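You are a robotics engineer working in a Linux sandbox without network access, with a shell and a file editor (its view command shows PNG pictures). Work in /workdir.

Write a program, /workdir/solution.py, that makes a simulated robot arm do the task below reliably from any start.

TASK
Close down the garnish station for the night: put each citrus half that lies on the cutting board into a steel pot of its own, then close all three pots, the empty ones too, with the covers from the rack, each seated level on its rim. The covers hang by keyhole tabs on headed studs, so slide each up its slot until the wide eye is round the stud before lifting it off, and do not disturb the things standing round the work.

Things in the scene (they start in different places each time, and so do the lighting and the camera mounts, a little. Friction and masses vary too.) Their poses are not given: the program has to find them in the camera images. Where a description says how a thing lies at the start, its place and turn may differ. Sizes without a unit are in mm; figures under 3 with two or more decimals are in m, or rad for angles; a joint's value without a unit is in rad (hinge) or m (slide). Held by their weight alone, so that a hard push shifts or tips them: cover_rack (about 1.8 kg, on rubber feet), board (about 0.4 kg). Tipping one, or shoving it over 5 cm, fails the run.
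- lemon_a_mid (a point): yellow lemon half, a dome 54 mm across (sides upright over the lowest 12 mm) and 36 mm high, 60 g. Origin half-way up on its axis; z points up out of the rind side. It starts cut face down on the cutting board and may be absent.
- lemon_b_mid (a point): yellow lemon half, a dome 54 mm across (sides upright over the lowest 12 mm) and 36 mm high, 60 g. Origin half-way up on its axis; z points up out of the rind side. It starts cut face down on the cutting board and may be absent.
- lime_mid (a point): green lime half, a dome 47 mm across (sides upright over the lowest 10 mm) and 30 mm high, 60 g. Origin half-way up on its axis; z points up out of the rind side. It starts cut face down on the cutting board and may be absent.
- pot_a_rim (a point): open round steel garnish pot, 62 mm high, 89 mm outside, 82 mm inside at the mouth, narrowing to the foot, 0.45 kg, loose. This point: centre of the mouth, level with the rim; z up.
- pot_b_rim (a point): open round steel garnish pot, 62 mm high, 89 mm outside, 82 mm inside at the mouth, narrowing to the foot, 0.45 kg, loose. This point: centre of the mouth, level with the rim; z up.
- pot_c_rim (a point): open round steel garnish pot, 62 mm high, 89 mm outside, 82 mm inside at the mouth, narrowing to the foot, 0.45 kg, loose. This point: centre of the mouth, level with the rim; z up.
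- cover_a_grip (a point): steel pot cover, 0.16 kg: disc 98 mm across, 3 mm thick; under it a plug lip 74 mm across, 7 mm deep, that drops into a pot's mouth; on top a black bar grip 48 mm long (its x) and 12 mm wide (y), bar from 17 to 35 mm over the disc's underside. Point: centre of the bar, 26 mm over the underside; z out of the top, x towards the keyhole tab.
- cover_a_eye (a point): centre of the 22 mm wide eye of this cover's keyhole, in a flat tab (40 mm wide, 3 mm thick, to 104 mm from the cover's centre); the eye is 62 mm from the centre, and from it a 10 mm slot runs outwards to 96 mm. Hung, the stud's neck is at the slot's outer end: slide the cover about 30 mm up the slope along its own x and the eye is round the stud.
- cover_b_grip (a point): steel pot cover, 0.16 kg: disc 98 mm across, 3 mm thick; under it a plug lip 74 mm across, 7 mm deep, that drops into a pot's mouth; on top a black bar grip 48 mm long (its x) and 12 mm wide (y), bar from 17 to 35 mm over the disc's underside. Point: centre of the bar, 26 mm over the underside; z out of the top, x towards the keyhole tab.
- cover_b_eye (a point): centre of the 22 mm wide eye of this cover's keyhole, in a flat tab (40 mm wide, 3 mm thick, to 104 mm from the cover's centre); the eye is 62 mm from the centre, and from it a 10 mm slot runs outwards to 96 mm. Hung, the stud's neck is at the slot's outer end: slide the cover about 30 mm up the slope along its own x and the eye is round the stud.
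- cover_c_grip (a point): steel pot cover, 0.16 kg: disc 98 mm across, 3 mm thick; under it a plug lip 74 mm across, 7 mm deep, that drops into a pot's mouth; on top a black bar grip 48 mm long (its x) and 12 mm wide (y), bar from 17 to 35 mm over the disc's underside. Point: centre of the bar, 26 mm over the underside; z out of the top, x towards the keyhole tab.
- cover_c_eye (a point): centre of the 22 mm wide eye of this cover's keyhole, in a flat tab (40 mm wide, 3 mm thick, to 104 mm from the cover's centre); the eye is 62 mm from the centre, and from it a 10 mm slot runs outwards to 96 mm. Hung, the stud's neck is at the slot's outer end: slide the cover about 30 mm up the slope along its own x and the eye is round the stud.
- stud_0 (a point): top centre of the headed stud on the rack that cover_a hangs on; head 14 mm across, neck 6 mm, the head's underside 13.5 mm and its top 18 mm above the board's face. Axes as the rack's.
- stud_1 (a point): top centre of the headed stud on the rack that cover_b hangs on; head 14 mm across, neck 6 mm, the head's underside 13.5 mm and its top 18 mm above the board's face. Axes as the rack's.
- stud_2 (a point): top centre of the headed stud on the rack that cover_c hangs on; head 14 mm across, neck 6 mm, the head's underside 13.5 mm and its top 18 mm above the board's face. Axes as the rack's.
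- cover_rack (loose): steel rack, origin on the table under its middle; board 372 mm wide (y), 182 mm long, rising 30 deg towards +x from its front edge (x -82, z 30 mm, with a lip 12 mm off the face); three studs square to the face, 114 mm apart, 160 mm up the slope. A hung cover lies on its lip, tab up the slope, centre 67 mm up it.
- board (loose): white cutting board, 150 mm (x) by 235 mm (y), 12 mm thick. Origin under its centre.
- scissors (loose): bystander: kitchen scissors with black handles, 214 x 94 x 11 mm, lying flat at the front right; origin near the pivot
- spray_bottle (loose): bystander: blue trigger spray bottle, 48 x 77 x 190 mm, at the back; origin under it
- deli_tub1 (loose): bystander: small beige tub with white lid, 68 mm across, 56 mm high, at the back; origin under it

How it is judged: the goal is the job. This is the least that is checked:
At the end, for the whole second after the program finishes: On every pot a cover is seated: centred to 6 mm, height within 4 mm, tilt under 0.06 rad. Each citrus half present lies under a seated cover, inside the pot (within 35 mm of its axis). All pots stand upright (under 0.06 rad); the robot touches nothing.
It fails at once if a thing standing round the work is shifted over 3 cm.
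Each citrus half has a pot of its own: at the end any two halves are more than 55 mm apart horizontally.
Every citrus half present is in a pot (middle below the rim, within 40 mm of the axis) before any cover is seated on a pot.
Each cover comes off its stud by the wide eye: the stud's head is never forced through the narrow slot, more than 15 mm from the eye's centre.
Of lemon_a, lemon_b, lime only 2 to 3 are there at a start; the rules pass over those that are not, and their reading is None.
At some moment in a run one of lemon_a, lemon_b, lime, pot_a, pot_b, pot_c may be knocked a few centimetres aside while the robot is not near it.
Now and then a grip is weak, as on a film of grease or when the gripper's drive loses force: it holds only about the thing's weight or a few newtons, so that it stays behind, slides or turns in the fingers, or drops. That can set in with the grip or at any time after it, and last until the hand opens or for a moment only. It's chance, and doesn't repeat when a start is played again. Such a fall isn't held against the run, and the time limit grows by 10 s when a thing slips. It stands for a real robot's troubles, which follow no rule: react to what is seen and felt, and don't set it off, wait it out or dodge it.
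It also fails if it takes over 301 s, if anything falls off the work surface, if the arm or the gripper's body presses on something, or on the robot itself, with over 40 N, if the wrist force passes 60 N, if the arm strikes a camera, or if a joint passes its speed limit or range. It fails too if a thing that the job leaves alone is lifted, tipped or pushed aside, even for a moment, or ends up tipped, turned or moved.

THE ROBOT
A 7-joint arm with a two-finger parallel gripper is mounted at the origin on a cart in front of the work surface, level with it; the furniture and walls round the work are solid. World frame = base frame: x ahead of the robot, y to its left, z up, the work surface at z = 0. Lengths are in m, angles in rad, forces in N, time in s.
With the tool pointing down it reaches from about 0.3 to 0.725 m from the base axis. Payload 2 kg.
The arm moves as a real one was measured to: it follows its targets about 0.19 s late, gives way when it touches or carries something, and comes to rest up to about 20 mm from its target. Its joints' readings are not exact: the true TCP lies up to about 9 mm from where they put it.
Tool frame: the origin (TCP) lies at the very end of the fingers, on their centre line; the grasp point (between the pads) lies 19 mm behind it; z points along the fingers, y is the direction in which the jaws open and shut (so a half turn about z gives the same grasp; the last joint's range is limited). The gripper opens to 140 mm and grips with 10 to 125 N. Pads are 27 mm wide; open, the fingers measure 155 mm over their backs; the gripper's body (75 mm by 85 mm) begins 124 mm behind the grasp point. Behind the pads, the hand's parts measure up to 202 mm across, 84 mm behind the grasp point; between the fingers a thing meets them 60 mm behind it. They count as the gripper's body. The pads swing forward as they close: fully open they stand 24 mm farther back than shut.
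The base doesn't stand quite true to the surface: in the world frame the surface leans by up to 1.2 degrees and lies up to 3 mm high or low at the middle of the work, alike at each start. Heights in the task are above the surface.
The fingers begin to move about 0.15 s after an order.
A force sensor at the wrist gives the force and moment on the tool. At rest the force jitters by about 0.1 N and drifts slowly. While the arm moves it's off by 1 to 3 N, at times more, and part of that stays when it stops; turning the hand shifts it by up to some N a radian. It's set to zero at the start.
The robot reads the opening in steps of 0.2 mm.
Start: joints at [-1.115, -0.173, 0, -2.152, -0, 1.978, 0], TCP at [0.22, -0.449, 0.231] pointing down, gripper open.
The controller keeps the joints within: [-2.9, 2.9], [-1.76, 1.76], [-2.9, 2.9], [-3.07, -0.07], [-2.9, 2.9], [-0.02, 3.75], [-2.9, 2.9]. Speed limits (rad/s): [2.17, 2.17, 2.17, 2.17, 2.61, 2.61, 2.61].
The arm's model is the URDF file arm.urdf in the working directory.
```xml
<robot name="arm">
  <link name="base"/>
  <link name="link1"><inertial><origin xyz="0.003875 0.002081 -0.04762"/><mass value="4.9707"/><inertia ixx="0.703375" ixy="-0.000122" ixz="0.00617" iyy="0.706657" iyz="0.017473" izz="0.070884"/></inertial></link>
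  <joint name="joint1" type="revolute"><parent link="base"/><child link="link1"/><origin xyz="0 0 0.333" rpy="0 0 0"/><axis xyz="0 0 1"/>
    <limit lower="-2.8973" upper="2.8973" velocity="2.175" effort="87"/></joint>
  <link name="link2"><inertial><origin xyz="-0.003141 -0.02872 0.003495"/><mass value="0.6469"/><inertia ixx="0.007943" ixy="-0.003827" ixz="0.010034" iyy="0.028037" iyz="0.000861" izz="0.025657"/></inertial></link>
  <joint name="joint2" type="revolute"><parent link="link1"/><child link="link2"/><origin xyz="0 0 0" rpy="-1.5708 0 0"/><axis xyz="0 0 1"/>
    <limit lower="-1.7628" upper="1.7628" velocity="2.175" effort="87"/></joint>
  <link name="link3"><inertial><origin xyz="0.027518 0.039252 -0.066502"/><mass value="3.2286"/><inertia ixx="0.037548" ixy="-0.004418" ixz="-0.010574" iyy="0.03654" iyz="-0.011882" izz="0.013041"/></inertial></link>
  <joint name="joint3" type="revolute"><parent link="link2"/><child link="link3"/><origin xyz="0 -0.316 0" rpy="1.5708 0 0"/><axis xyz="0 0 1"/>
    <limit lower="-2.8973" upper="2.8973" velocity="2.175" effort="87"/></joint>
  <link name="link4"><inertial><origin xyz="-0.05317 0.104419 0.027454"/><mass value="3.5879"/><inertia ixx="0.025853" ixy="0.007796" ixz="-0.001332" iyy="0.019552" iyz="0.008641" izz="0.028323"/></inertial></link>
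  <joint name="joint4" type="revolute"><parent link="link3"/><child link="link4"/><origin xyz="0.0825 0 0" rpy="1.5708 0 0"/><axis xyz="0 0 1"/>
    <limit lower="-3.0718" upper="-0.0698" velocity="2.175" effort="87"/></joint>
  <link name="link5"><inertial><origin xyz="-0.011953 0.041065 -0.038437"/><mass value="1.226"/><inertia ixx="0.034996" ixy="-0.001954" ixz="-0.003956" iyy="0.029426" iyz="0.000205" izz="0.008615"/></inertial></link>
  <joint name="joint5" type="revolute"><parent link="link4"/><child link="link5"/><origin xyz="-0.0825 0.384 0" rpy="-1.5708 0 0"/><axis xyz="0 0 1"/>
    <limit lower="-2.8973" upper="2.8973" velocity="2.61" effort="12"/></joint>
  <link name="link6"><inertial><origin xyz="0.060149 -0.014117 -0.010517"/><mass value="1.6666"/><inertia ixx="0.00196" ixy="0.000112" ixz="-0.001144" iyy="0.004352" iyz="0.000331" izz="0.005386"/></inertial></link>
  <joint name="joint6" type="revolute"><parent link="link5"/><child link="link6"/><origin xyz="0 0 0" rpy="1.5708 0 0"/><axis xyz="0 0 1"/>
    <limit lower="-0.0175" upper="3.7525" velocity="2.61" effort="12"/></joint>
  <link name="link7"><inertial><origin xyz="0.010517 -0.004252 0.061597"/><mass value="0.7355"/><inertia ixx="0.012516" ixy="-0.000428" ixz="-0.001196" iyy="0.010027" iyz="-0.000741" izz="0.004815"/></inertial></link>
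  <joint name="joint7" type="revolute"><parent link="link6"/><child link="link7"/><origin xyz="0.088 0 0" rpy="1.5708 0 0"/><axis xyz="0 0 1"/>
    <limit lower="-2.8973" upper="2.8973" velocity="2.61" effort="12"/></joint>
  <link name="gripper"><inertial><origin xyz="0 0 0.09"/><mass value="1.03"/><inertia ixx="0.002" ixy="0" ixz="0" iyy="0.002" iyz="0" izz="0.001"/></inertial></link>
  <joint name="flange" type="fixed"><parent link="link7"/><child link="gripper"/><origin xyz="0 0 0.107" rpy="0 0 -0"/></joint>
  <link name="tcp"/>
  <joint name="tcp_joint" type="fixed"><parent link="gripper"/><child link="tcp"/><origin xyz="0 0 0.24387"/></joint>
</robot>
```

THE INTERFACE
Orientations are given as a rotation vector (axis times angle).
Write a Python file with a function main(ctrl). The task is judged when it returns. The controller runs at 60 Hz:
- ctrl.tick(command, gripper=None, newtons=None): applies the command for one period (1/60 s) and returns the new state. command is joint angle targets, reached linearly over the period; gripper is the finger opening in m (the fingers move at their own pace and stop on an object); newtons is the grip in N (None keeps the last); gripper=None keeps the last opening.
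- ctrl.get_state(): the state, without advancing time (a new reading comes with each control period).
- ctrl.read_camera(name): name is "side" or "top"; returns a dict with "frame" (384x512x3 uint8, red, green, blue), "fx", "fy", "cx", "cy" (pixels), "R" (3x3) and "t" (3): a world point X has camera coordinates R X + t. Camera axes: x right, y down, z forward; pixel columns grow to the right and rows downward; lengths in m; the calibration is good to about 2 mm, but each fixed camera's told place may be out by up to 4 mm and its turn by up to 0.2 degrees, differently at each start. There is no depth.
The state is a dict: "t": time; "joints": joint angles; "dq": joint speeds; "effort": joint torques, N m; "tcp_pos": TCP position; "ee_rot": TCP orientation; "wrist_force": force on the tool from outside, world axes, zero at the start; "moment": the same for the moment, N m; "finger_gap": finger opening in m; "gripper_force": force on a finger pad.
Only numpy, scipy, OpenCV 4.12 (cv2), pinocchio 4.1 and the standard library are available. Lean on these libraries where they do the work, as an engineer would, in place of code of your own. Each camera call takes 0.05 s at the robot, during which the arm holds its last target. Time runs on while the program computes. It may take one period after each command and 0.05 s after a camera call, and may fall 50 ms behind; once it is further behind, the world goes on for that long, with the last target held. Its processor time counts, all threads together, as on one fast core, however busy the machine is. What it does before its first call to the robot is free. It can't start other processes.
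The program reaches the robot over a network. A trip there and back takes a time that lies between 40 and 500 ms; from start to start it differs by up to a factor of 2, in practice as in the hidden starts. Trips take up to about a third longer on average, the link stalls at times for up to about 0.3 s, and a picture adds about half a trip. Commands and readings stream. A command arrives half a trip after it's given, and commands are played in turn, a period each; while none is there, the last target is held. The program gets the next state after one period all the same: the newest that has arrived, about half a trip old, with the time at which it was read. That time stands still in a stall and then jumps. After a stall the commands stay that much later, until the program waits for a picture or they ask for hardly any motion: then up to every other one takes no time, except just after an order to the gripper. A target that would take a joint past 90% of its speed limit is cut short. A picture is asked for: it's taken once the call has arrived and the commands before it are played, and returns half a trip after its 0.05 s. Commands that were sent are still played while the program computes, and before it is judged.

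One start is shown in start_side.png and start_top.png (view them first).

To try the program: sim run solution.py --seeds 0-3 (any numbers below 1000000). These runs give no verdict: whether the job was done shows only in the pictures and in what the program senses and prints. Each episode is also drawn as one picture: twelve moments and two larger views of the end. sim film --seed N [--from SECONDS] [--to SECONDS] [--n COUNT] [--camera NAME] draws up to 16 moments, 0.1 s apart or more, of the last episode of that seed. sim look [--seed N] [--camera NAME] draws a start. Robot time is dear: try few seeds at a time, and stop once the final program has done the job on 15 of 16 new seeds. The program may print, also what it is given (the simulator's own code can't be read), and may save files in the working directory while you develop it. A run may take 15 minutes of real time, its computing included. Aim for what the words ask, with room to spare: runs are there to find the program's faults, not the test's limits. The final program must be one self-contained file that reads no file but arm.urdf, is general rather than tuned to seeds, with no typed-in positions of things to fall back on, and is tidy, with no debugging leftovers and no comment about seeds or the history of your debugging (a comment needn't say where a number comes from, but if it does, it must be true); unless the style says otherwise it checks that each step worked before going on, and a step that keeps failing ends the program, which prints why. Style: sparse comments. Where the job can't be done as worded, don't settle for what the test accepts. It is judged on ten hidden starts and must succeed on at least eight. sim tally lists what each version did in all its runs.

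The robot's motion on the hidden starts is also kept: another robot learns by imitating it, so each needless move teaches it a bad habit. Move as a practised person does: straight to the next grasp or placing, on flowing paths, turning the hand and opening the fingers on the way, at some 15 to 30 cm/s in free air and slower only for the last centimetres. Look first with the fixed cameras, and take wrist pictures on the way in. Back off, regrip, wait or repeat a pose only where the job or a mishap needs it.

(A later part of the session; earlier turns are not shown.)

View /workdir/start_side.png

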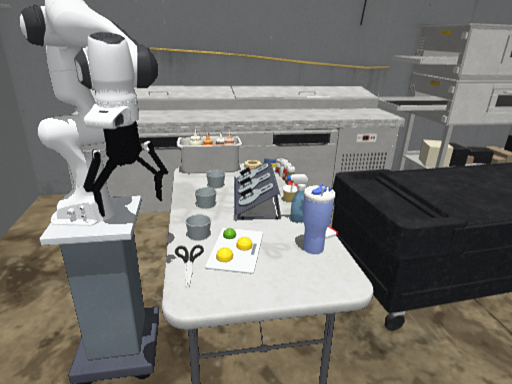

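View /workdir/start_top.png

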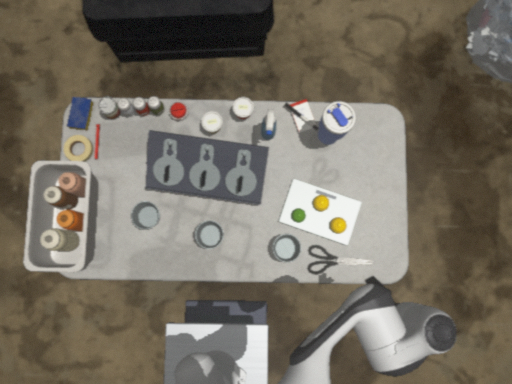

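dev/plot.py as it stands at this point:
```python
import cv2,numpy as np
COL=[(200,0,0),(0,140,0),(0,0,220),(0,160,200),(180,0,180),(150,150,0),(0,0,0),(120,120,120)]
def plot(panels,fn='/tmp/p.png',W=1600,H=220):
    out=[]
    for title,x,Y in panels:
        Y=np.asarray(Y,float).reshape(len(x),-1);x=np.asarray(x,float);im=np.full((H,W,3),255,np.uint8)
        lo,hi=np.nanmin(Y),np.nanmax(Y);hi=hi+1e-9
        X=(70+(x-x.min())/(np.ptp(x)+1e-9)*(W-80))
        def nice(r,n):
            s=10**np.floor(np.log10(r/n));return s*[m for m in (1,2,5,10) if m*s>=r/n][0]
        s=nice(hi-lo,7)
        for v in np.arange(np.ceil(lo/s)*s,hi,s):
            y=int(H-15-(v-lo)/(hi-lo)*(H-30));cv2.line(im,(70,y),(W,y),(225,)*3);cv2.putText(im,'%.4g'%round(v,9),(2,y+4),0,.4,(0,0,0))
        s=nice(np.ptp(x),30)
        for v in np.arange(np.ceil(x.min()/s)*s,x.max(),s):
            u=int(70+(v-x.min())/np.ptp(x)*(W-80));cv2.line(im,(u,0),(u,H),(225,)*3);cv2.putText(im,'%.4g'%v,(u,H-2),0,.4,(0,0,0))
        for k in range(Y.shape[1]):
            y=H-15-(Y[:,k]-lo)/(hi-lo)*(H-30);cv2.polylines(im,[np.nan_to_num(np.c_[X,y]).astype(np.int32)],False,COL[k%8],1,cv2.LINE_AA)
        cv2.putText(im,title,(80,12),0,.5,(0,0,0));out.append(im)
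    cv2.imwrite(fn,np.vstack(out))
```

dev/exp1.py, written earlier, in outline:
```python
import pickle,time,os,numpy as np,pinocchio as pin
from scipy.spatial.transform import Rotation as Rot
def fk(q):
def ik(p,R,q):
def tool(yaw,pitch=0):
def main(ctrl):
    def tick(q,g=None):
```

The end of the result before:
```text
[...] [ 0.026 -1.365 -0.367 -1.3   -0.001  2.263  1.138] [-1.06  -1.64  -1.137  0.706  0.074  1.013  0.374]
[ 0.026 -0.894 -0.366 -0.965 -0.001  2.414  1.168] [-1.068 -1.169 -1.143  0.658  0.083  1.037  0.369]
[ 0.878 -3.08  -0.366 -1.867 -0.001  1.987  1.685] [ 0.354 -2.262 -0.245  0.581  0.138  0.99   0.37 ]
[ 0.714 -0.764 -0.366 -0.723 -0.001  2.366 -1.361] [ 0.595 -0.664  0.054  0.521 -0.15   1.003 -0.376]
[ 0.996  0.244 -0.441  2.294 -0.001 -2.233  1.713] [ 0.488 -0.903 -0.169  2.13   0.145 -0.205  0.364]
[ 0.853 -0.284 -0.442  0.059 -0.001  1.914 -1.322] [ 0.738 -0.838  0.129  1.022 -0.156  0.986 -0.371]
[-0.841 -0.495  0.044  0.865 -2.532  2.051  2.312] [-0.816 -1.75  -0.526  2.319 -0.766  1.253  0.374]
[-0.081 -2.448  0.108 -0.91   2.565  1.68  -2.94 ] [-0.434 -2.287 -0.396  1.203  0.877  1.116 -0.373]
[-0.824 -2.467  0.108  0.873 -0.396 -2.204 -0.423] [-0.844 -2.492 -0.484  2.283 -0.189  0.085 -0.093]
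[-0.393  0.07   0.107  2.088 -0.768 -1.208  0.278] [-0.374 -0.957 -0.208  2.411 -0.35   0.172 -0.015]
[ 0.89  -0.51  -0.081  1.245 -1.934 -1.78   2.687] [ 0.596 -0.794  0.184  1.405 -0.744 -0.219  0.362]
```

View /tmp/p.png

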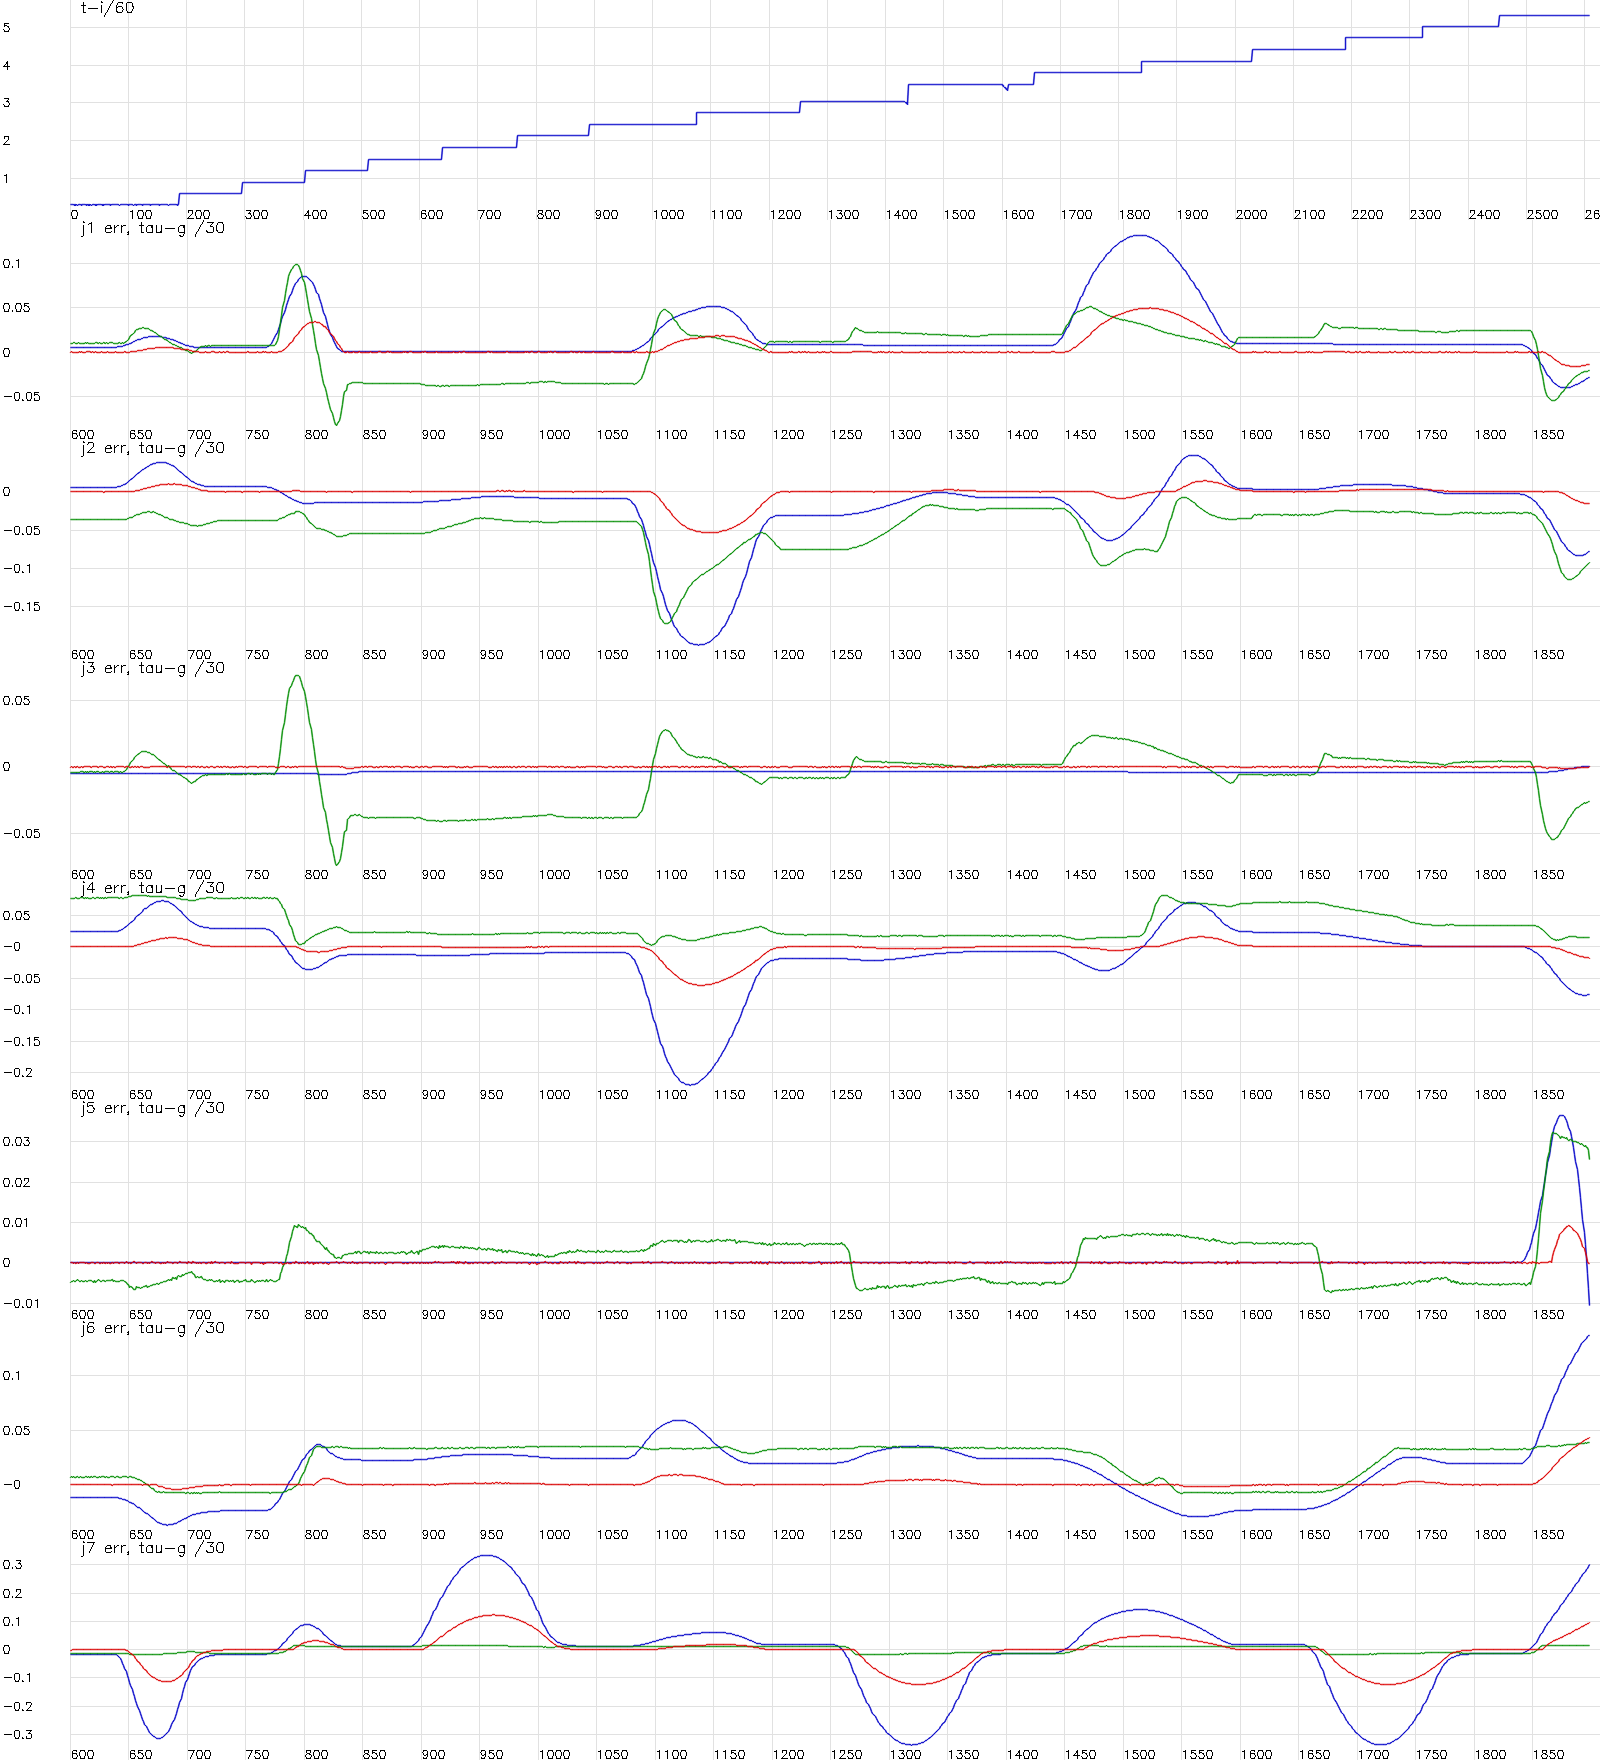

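```bash
cd /workdir; cat > dev/id2.py <<'E'
import pickle,glob,numpy as np,sys
sys.path.insert(0,'dev')
from plot import plot
from exp1 import *
np.set_printoptions(precision=3,suppress=True,linewidth=170)
d=pickle.load(open(sorted(glob.glob('dev/data/exp1_*.pkl'))[-1],'rb'))
L=d['log'];qc=np.array([l[0] for l in L]);t=np.array([l[2]['t'] for l in L]);q=np.array([l[2]['joints'] for l in L]);dq=np.array([l[2]['dq'] for l in L]);tau=np.array([l[2]['effort'] for l in L])
g=np.array([pin.computeGeneralizedGravity(M,D,x).copy() for x in q])
N=1380;i=np.arange(len(t))
def jac(x,off):
    J=pin.computeFrameJacobian(M,D,x,F,pin.LOCAL_WORLD_ALIGNED).copy();p,R=fk(x);r=-R[:,2]*off
    J[:3]+=np.cross(J[3:].T,r).T;return J
ok=np.r_[20:1400,1660:len(t)]
Jg=np.array([jac(x,.15)[2] for x in q]);Jg2=np.array([jac(x,0)[2] for x in q])
best=None
for off in (0,.1,.2,.24387,.3):
  Js=np.array([jac(x,off) for x in q])
  for dl in np.arange(4,12,.5):
    e=np.array([np.interp(i-dl,i,qc[:,j]) for j in range(7)]).T-q
    cols=[]
    for v in (e,-dq):
        for j in range(7):
            c=np.zeros_like(v);c[:,j]=v[:,j];cols.append(c)
        for s in (slice(0,3),slice(3,6)):
            cols.append(np.einsum('nij,nik,nk->nj',Js[:,s],Js[:,s],v))
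    cols+=[Jg*9.81,Jg2*9.81]
    A=np.stack([c[ok].ravel() for c in cols],1);b=(tau-g)[ok].ravel()
    x=np.linalg.lstsq(A,b,rcond=None)[0];r=(A@x-b).std()
    if best is None or r<best[0]:best=(r,off,dl,x,(A@x-b).reshape(-1,7))
  print(best[:4])
r,off,dl,x,res=best
# friction
from scipy.ndimage import gaussian_filter1d as gf
v=np.gradient(gf(q,1.5,axis=0),axis=0)*60;a=np.gradient(v,axis=0)*60
rn=np.array([pin.rnea(M,D,*z).copy() for z in zip(q,v,a)])
for j in range(7):
    m=ok[np.abs(v[ok,j])>.03]
    if len(m)<10: continue
    A=np.c_[np.sign(v[m,j]),v[m,j],a[m,j],np.ones(len(m)),g[m,j]*np.sign(v[m,j])];b=(tau-rn)[m,j]-(x[-2]*Jg+x[-1]*Jg2)[m,j]*9.81
    y=np.linalg.lstsq(A,b,rcond=None)[0];print(j,len(m),y,(A@y-b).std())
plot([('res',ok,res)]+[(f'fric {j}',i,np.c_[np.clip((tau-rn)[:,j]-(x[-2]*Jg+x[-1]*Jg2)[:,j]*9.81,-2,2),np.tanh(v[:,j]*30)*.3]) for j in range(7)])
E
python3 dev/id2.py
```

View /tmp/p.png

```text
(np.float64(0.21803358797875075), 0, np.float64(7.5), array([ 44.148,  41.592,  77.3  ,  40.526,  35.01 ,  22.291,  15.695, 190.755,   5.956,   4.241,   6.637, -61.63 ,   9.757,   3.632,   2.758,   2.261,  19.991,   0.592,
         0.358,  -0.341]))
(np.float64(0.16378567295471586), 0.1, np.float64(7.5), array([ 31.914,  39.179,  86.618,  32.653,  35.875,  25.356,  13.83 , 294.455,   9.026,   3.401,   6.926, -40.576,   8.469,   3.747,   3.033,   1.968,  29.757,   1.084,
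         0.373,  -0.401]))
(np.float64(0.10749310287777451), 0.2, np.float64(8.0), array([ 19.562,  30.624,  98.186,  26.447,  35.948,  25.642,  10.932, 413.049,  14.503,   2.538,   6.515, -12.39 ,   6.967,   3.458,   2.59 ,   1.443,  37.431,   1.818,
         0.237,  -0.305]))
(np.float64(0.10611152764702189), 0.24387, np.float64(8.0), array([ 16.068,  24.542, 101.795,  26.335,  35.104,  23.836,   9.533, 441.756,  16.859,   2.349,   6.12 ,  -2.335,   6.65 ,   3.351,   2.269,   1.251,  39.633,   2.157,
         0.098,  -0.168]))
(np.float64(0.10611152764702189), 0.24387, np.float64(8.0), array([ 16.068,  24.542, 101.795,  26.335,  35.104,  23.836,   9.533, 441.756,  16.859,   2.349,   6.12 ,  -2.335,   6.65 ,   3.351,   2.269,   1.251,  39.633,   2.157,
         0.098,  -0.168]))
0 535 [ 0.688  0.301  0.193 -0.166  0.   ] 0.0915255096946347
1 515 [ 1.012  0.85   0.629 -2.186  0.006] 0.15516576641850835
3 487 [ 1.894  0.227  0.129  1.838 -0.046] 0.10489172857627214
4 228 [0.819 0.058 0.058 0.071 0.027] 0.012451648216129733
5 506 [-0.091  0.123 -0.156  0.686  0.214] 0.12882991407319588
6 1036 [ 0.367  0.048  0.043 -0.001 -0.907] 0.01143158647902238
```

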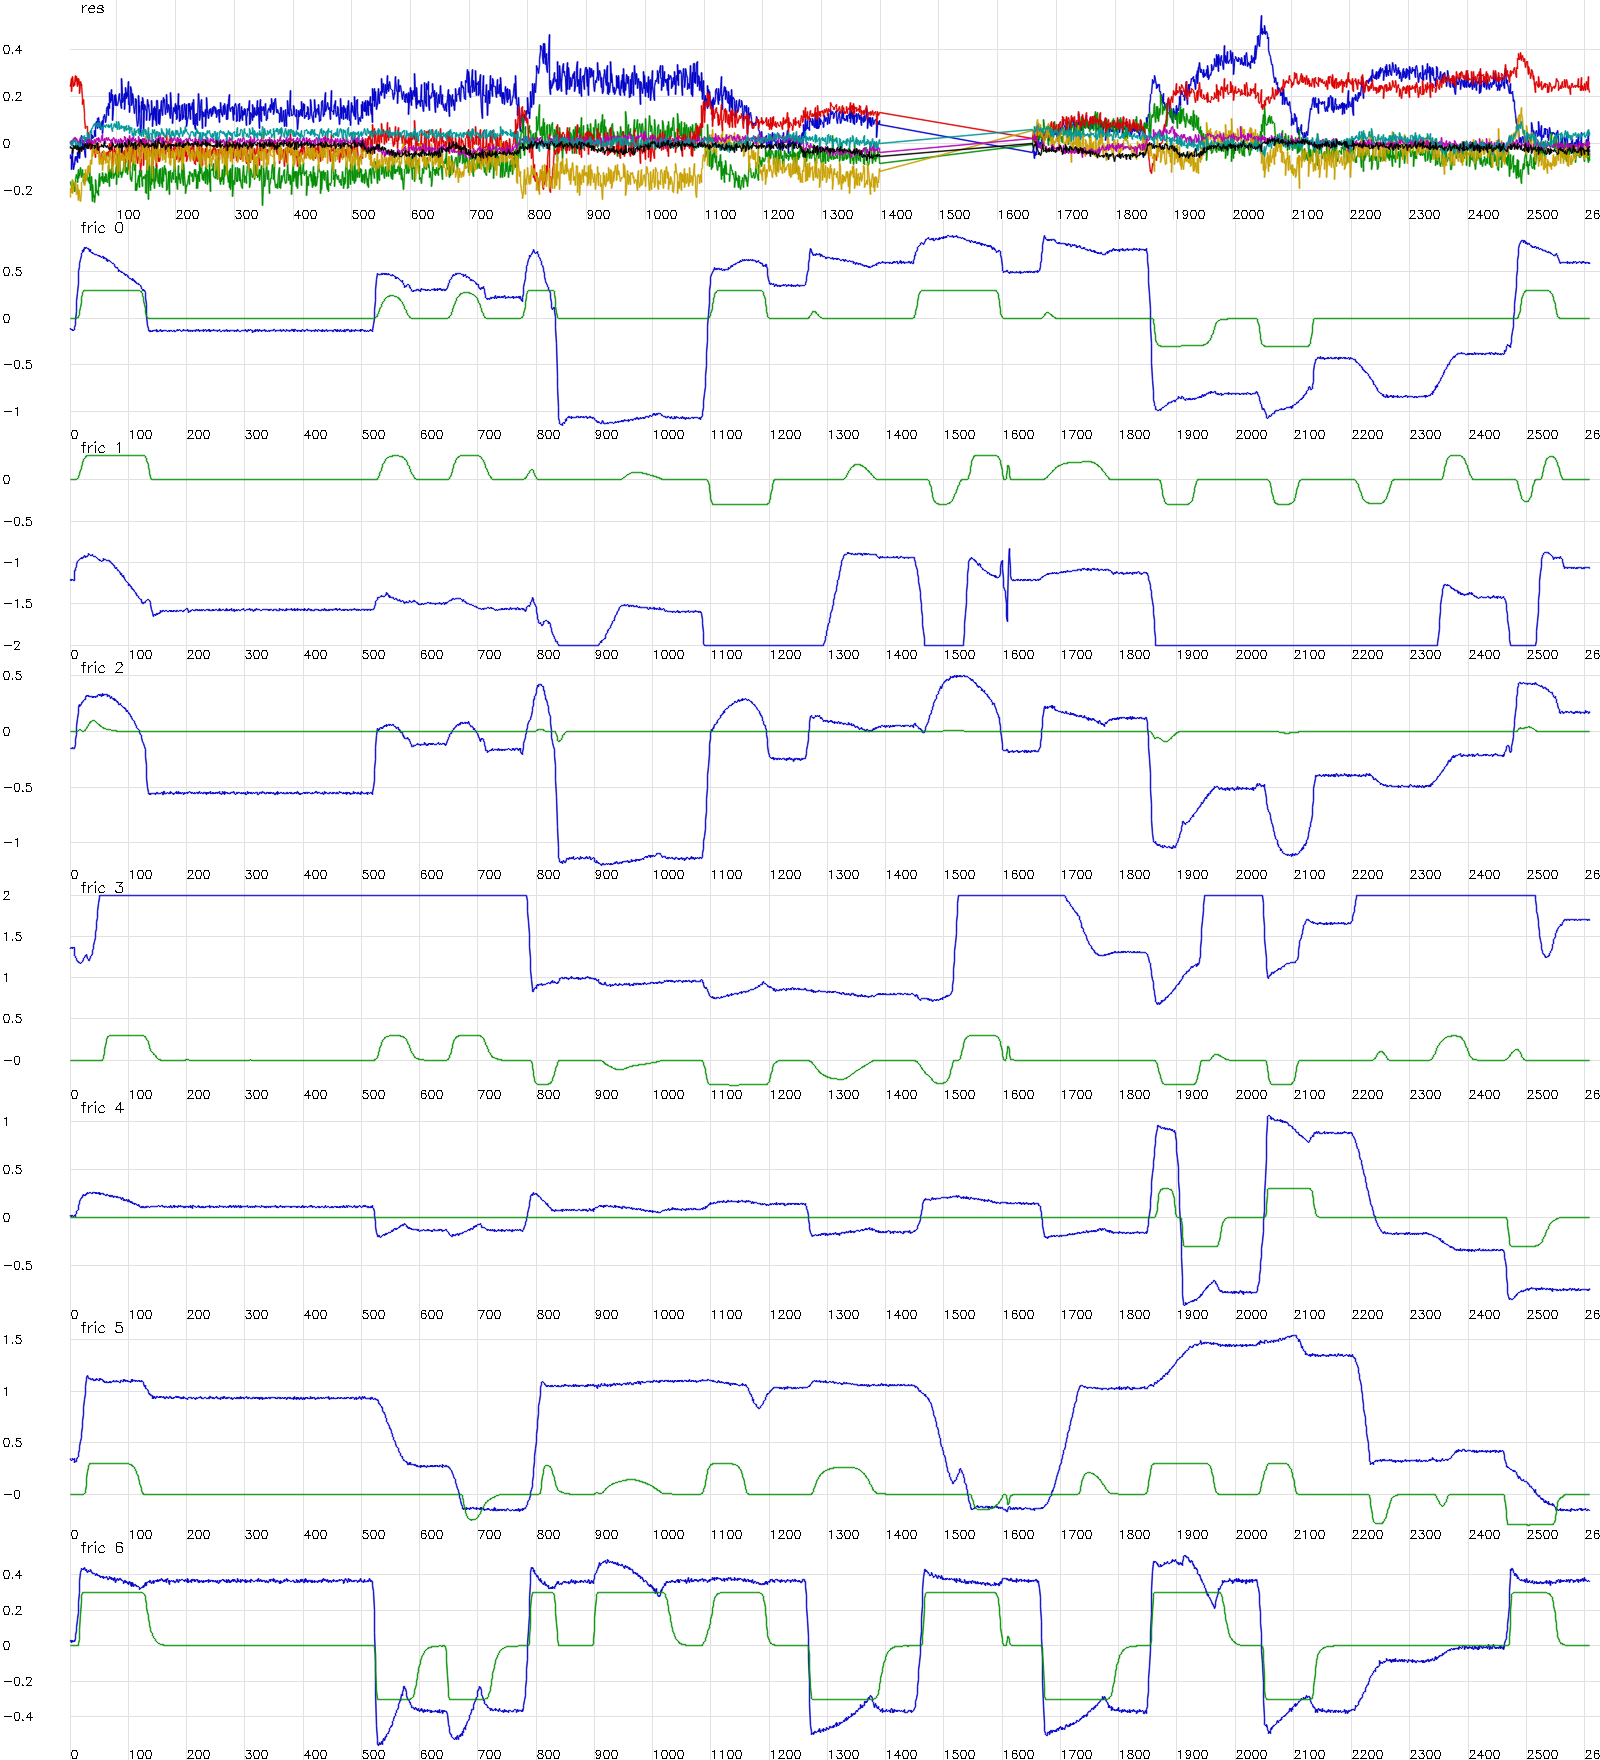

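```bash
cd /workdir; python3 - <<'E'
s=open('dev/id2.py').read()
s=s.replace("cols+=[Jg*9.81,Jg2*9.81]","cols+=[np.eye(7)[j]*np.ones_like(e) for j in range(7)]+[Jg*9.81,Jg2*9.81]").replace("(0,.1,.2,.24387,.3)","(.2,.22,.24387,.27)")
s=s.replace("np.clip((tau-rn)[:,j]-(x[-2]*Jg+x[-1]*Jg2)[:,j]*9.81,-2,2)","(tau-rn)[:,j]-(x[-2]*Jg+x[-1]*Jg2)[:,j]*9.81-x[18+j]").replace(",g[m,j]*np.sign(v[m,j])]","]").replace("[m,j]*9.81","[m,j]*9.81-x[18+j]")
open('dev/id2.py','w').write(s)
E
python3 dev/id2.py
```

View /tmp/p.png

```text
(np.float64(0.06099058431743083), 0.2, np.float64(8.0), array([ 39.172,  33.408,  50.459,  27.362,  35.823,  26.155,  10.413, 384.829,  14.662,   4.957,   7.03 , -12.205,   6.968,   3.453,   2.647,   1.343,  34.106,   1.869,
        -0.222,   0.217,  -0.22 ,  -0.098,  -0.006,  -0.074,   0.021,   0.252,  -0.271]))
(np.float64(0.04879502813990389), 0.22, np.float64(8.0), array([ 37.691,  31.378,  52.154,  26.616,  35.562,  25.502,  10.087, 397.389,  15.222,   4.921,   6.976,  -7.454,   6.661,   3.425,   2.525,   1.299,  34.999,   1.948,
        -0.223,   0.145,  -0.222,  -0.005,  -0.004,  -0.04 ,   0.021,   0.184,  -0.219]))
(np.float64(0.04240844800685761), 0.24387, np.float64(8.0), array([ 36.529,  28.783,  53.346,  26.141,  35.149,  24.435,   9.788, 408.122,  15.74 ,   4.909,   6.874,  -2.653,   6.333,   3.38 ,   2.354,   1.261,  35.741,   2.02 ,
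        -0.227,   0.054,  -0.227,   0.11 ,  -0.   ,  -0.   ,   0.021,   0.094,  -0.146]))
(np.float64(0.04240844800685761), 0.24387, np.float64(8.0), array([ 36.529,  28.783,  53.346,  26.141,  35.149,  24.435,   9.788, 408.122,  15.74 ,   4.909,   6.874,  -2.653,   6.333,   3.38 ,   2.354,   1.261,  35.741,   2.02 ,
        -0.227,   0.054,  -0.227,   0.11 ,  -0.   ,  -0.   ,   0.021,   0.094,  -0.146]))
0 535 [0.688 0.301 0.193 0.061] 0.0915255096946347
1 515 [ 0.876  0.728  0.588 -2.167] 0.15242707169001127
3 487 [0.862 0.211 0.116 1.622] 0.09631144755154249
4 228 [0.833 0.064 0.059 0.071] 0.013395365914303571
5 506 [ 0.515  0.253 -0.14   0.628] 0.13890821625080121
6 1036 [ 0.366  0.046  0.043 -0.022] 0.012546393028056064
```

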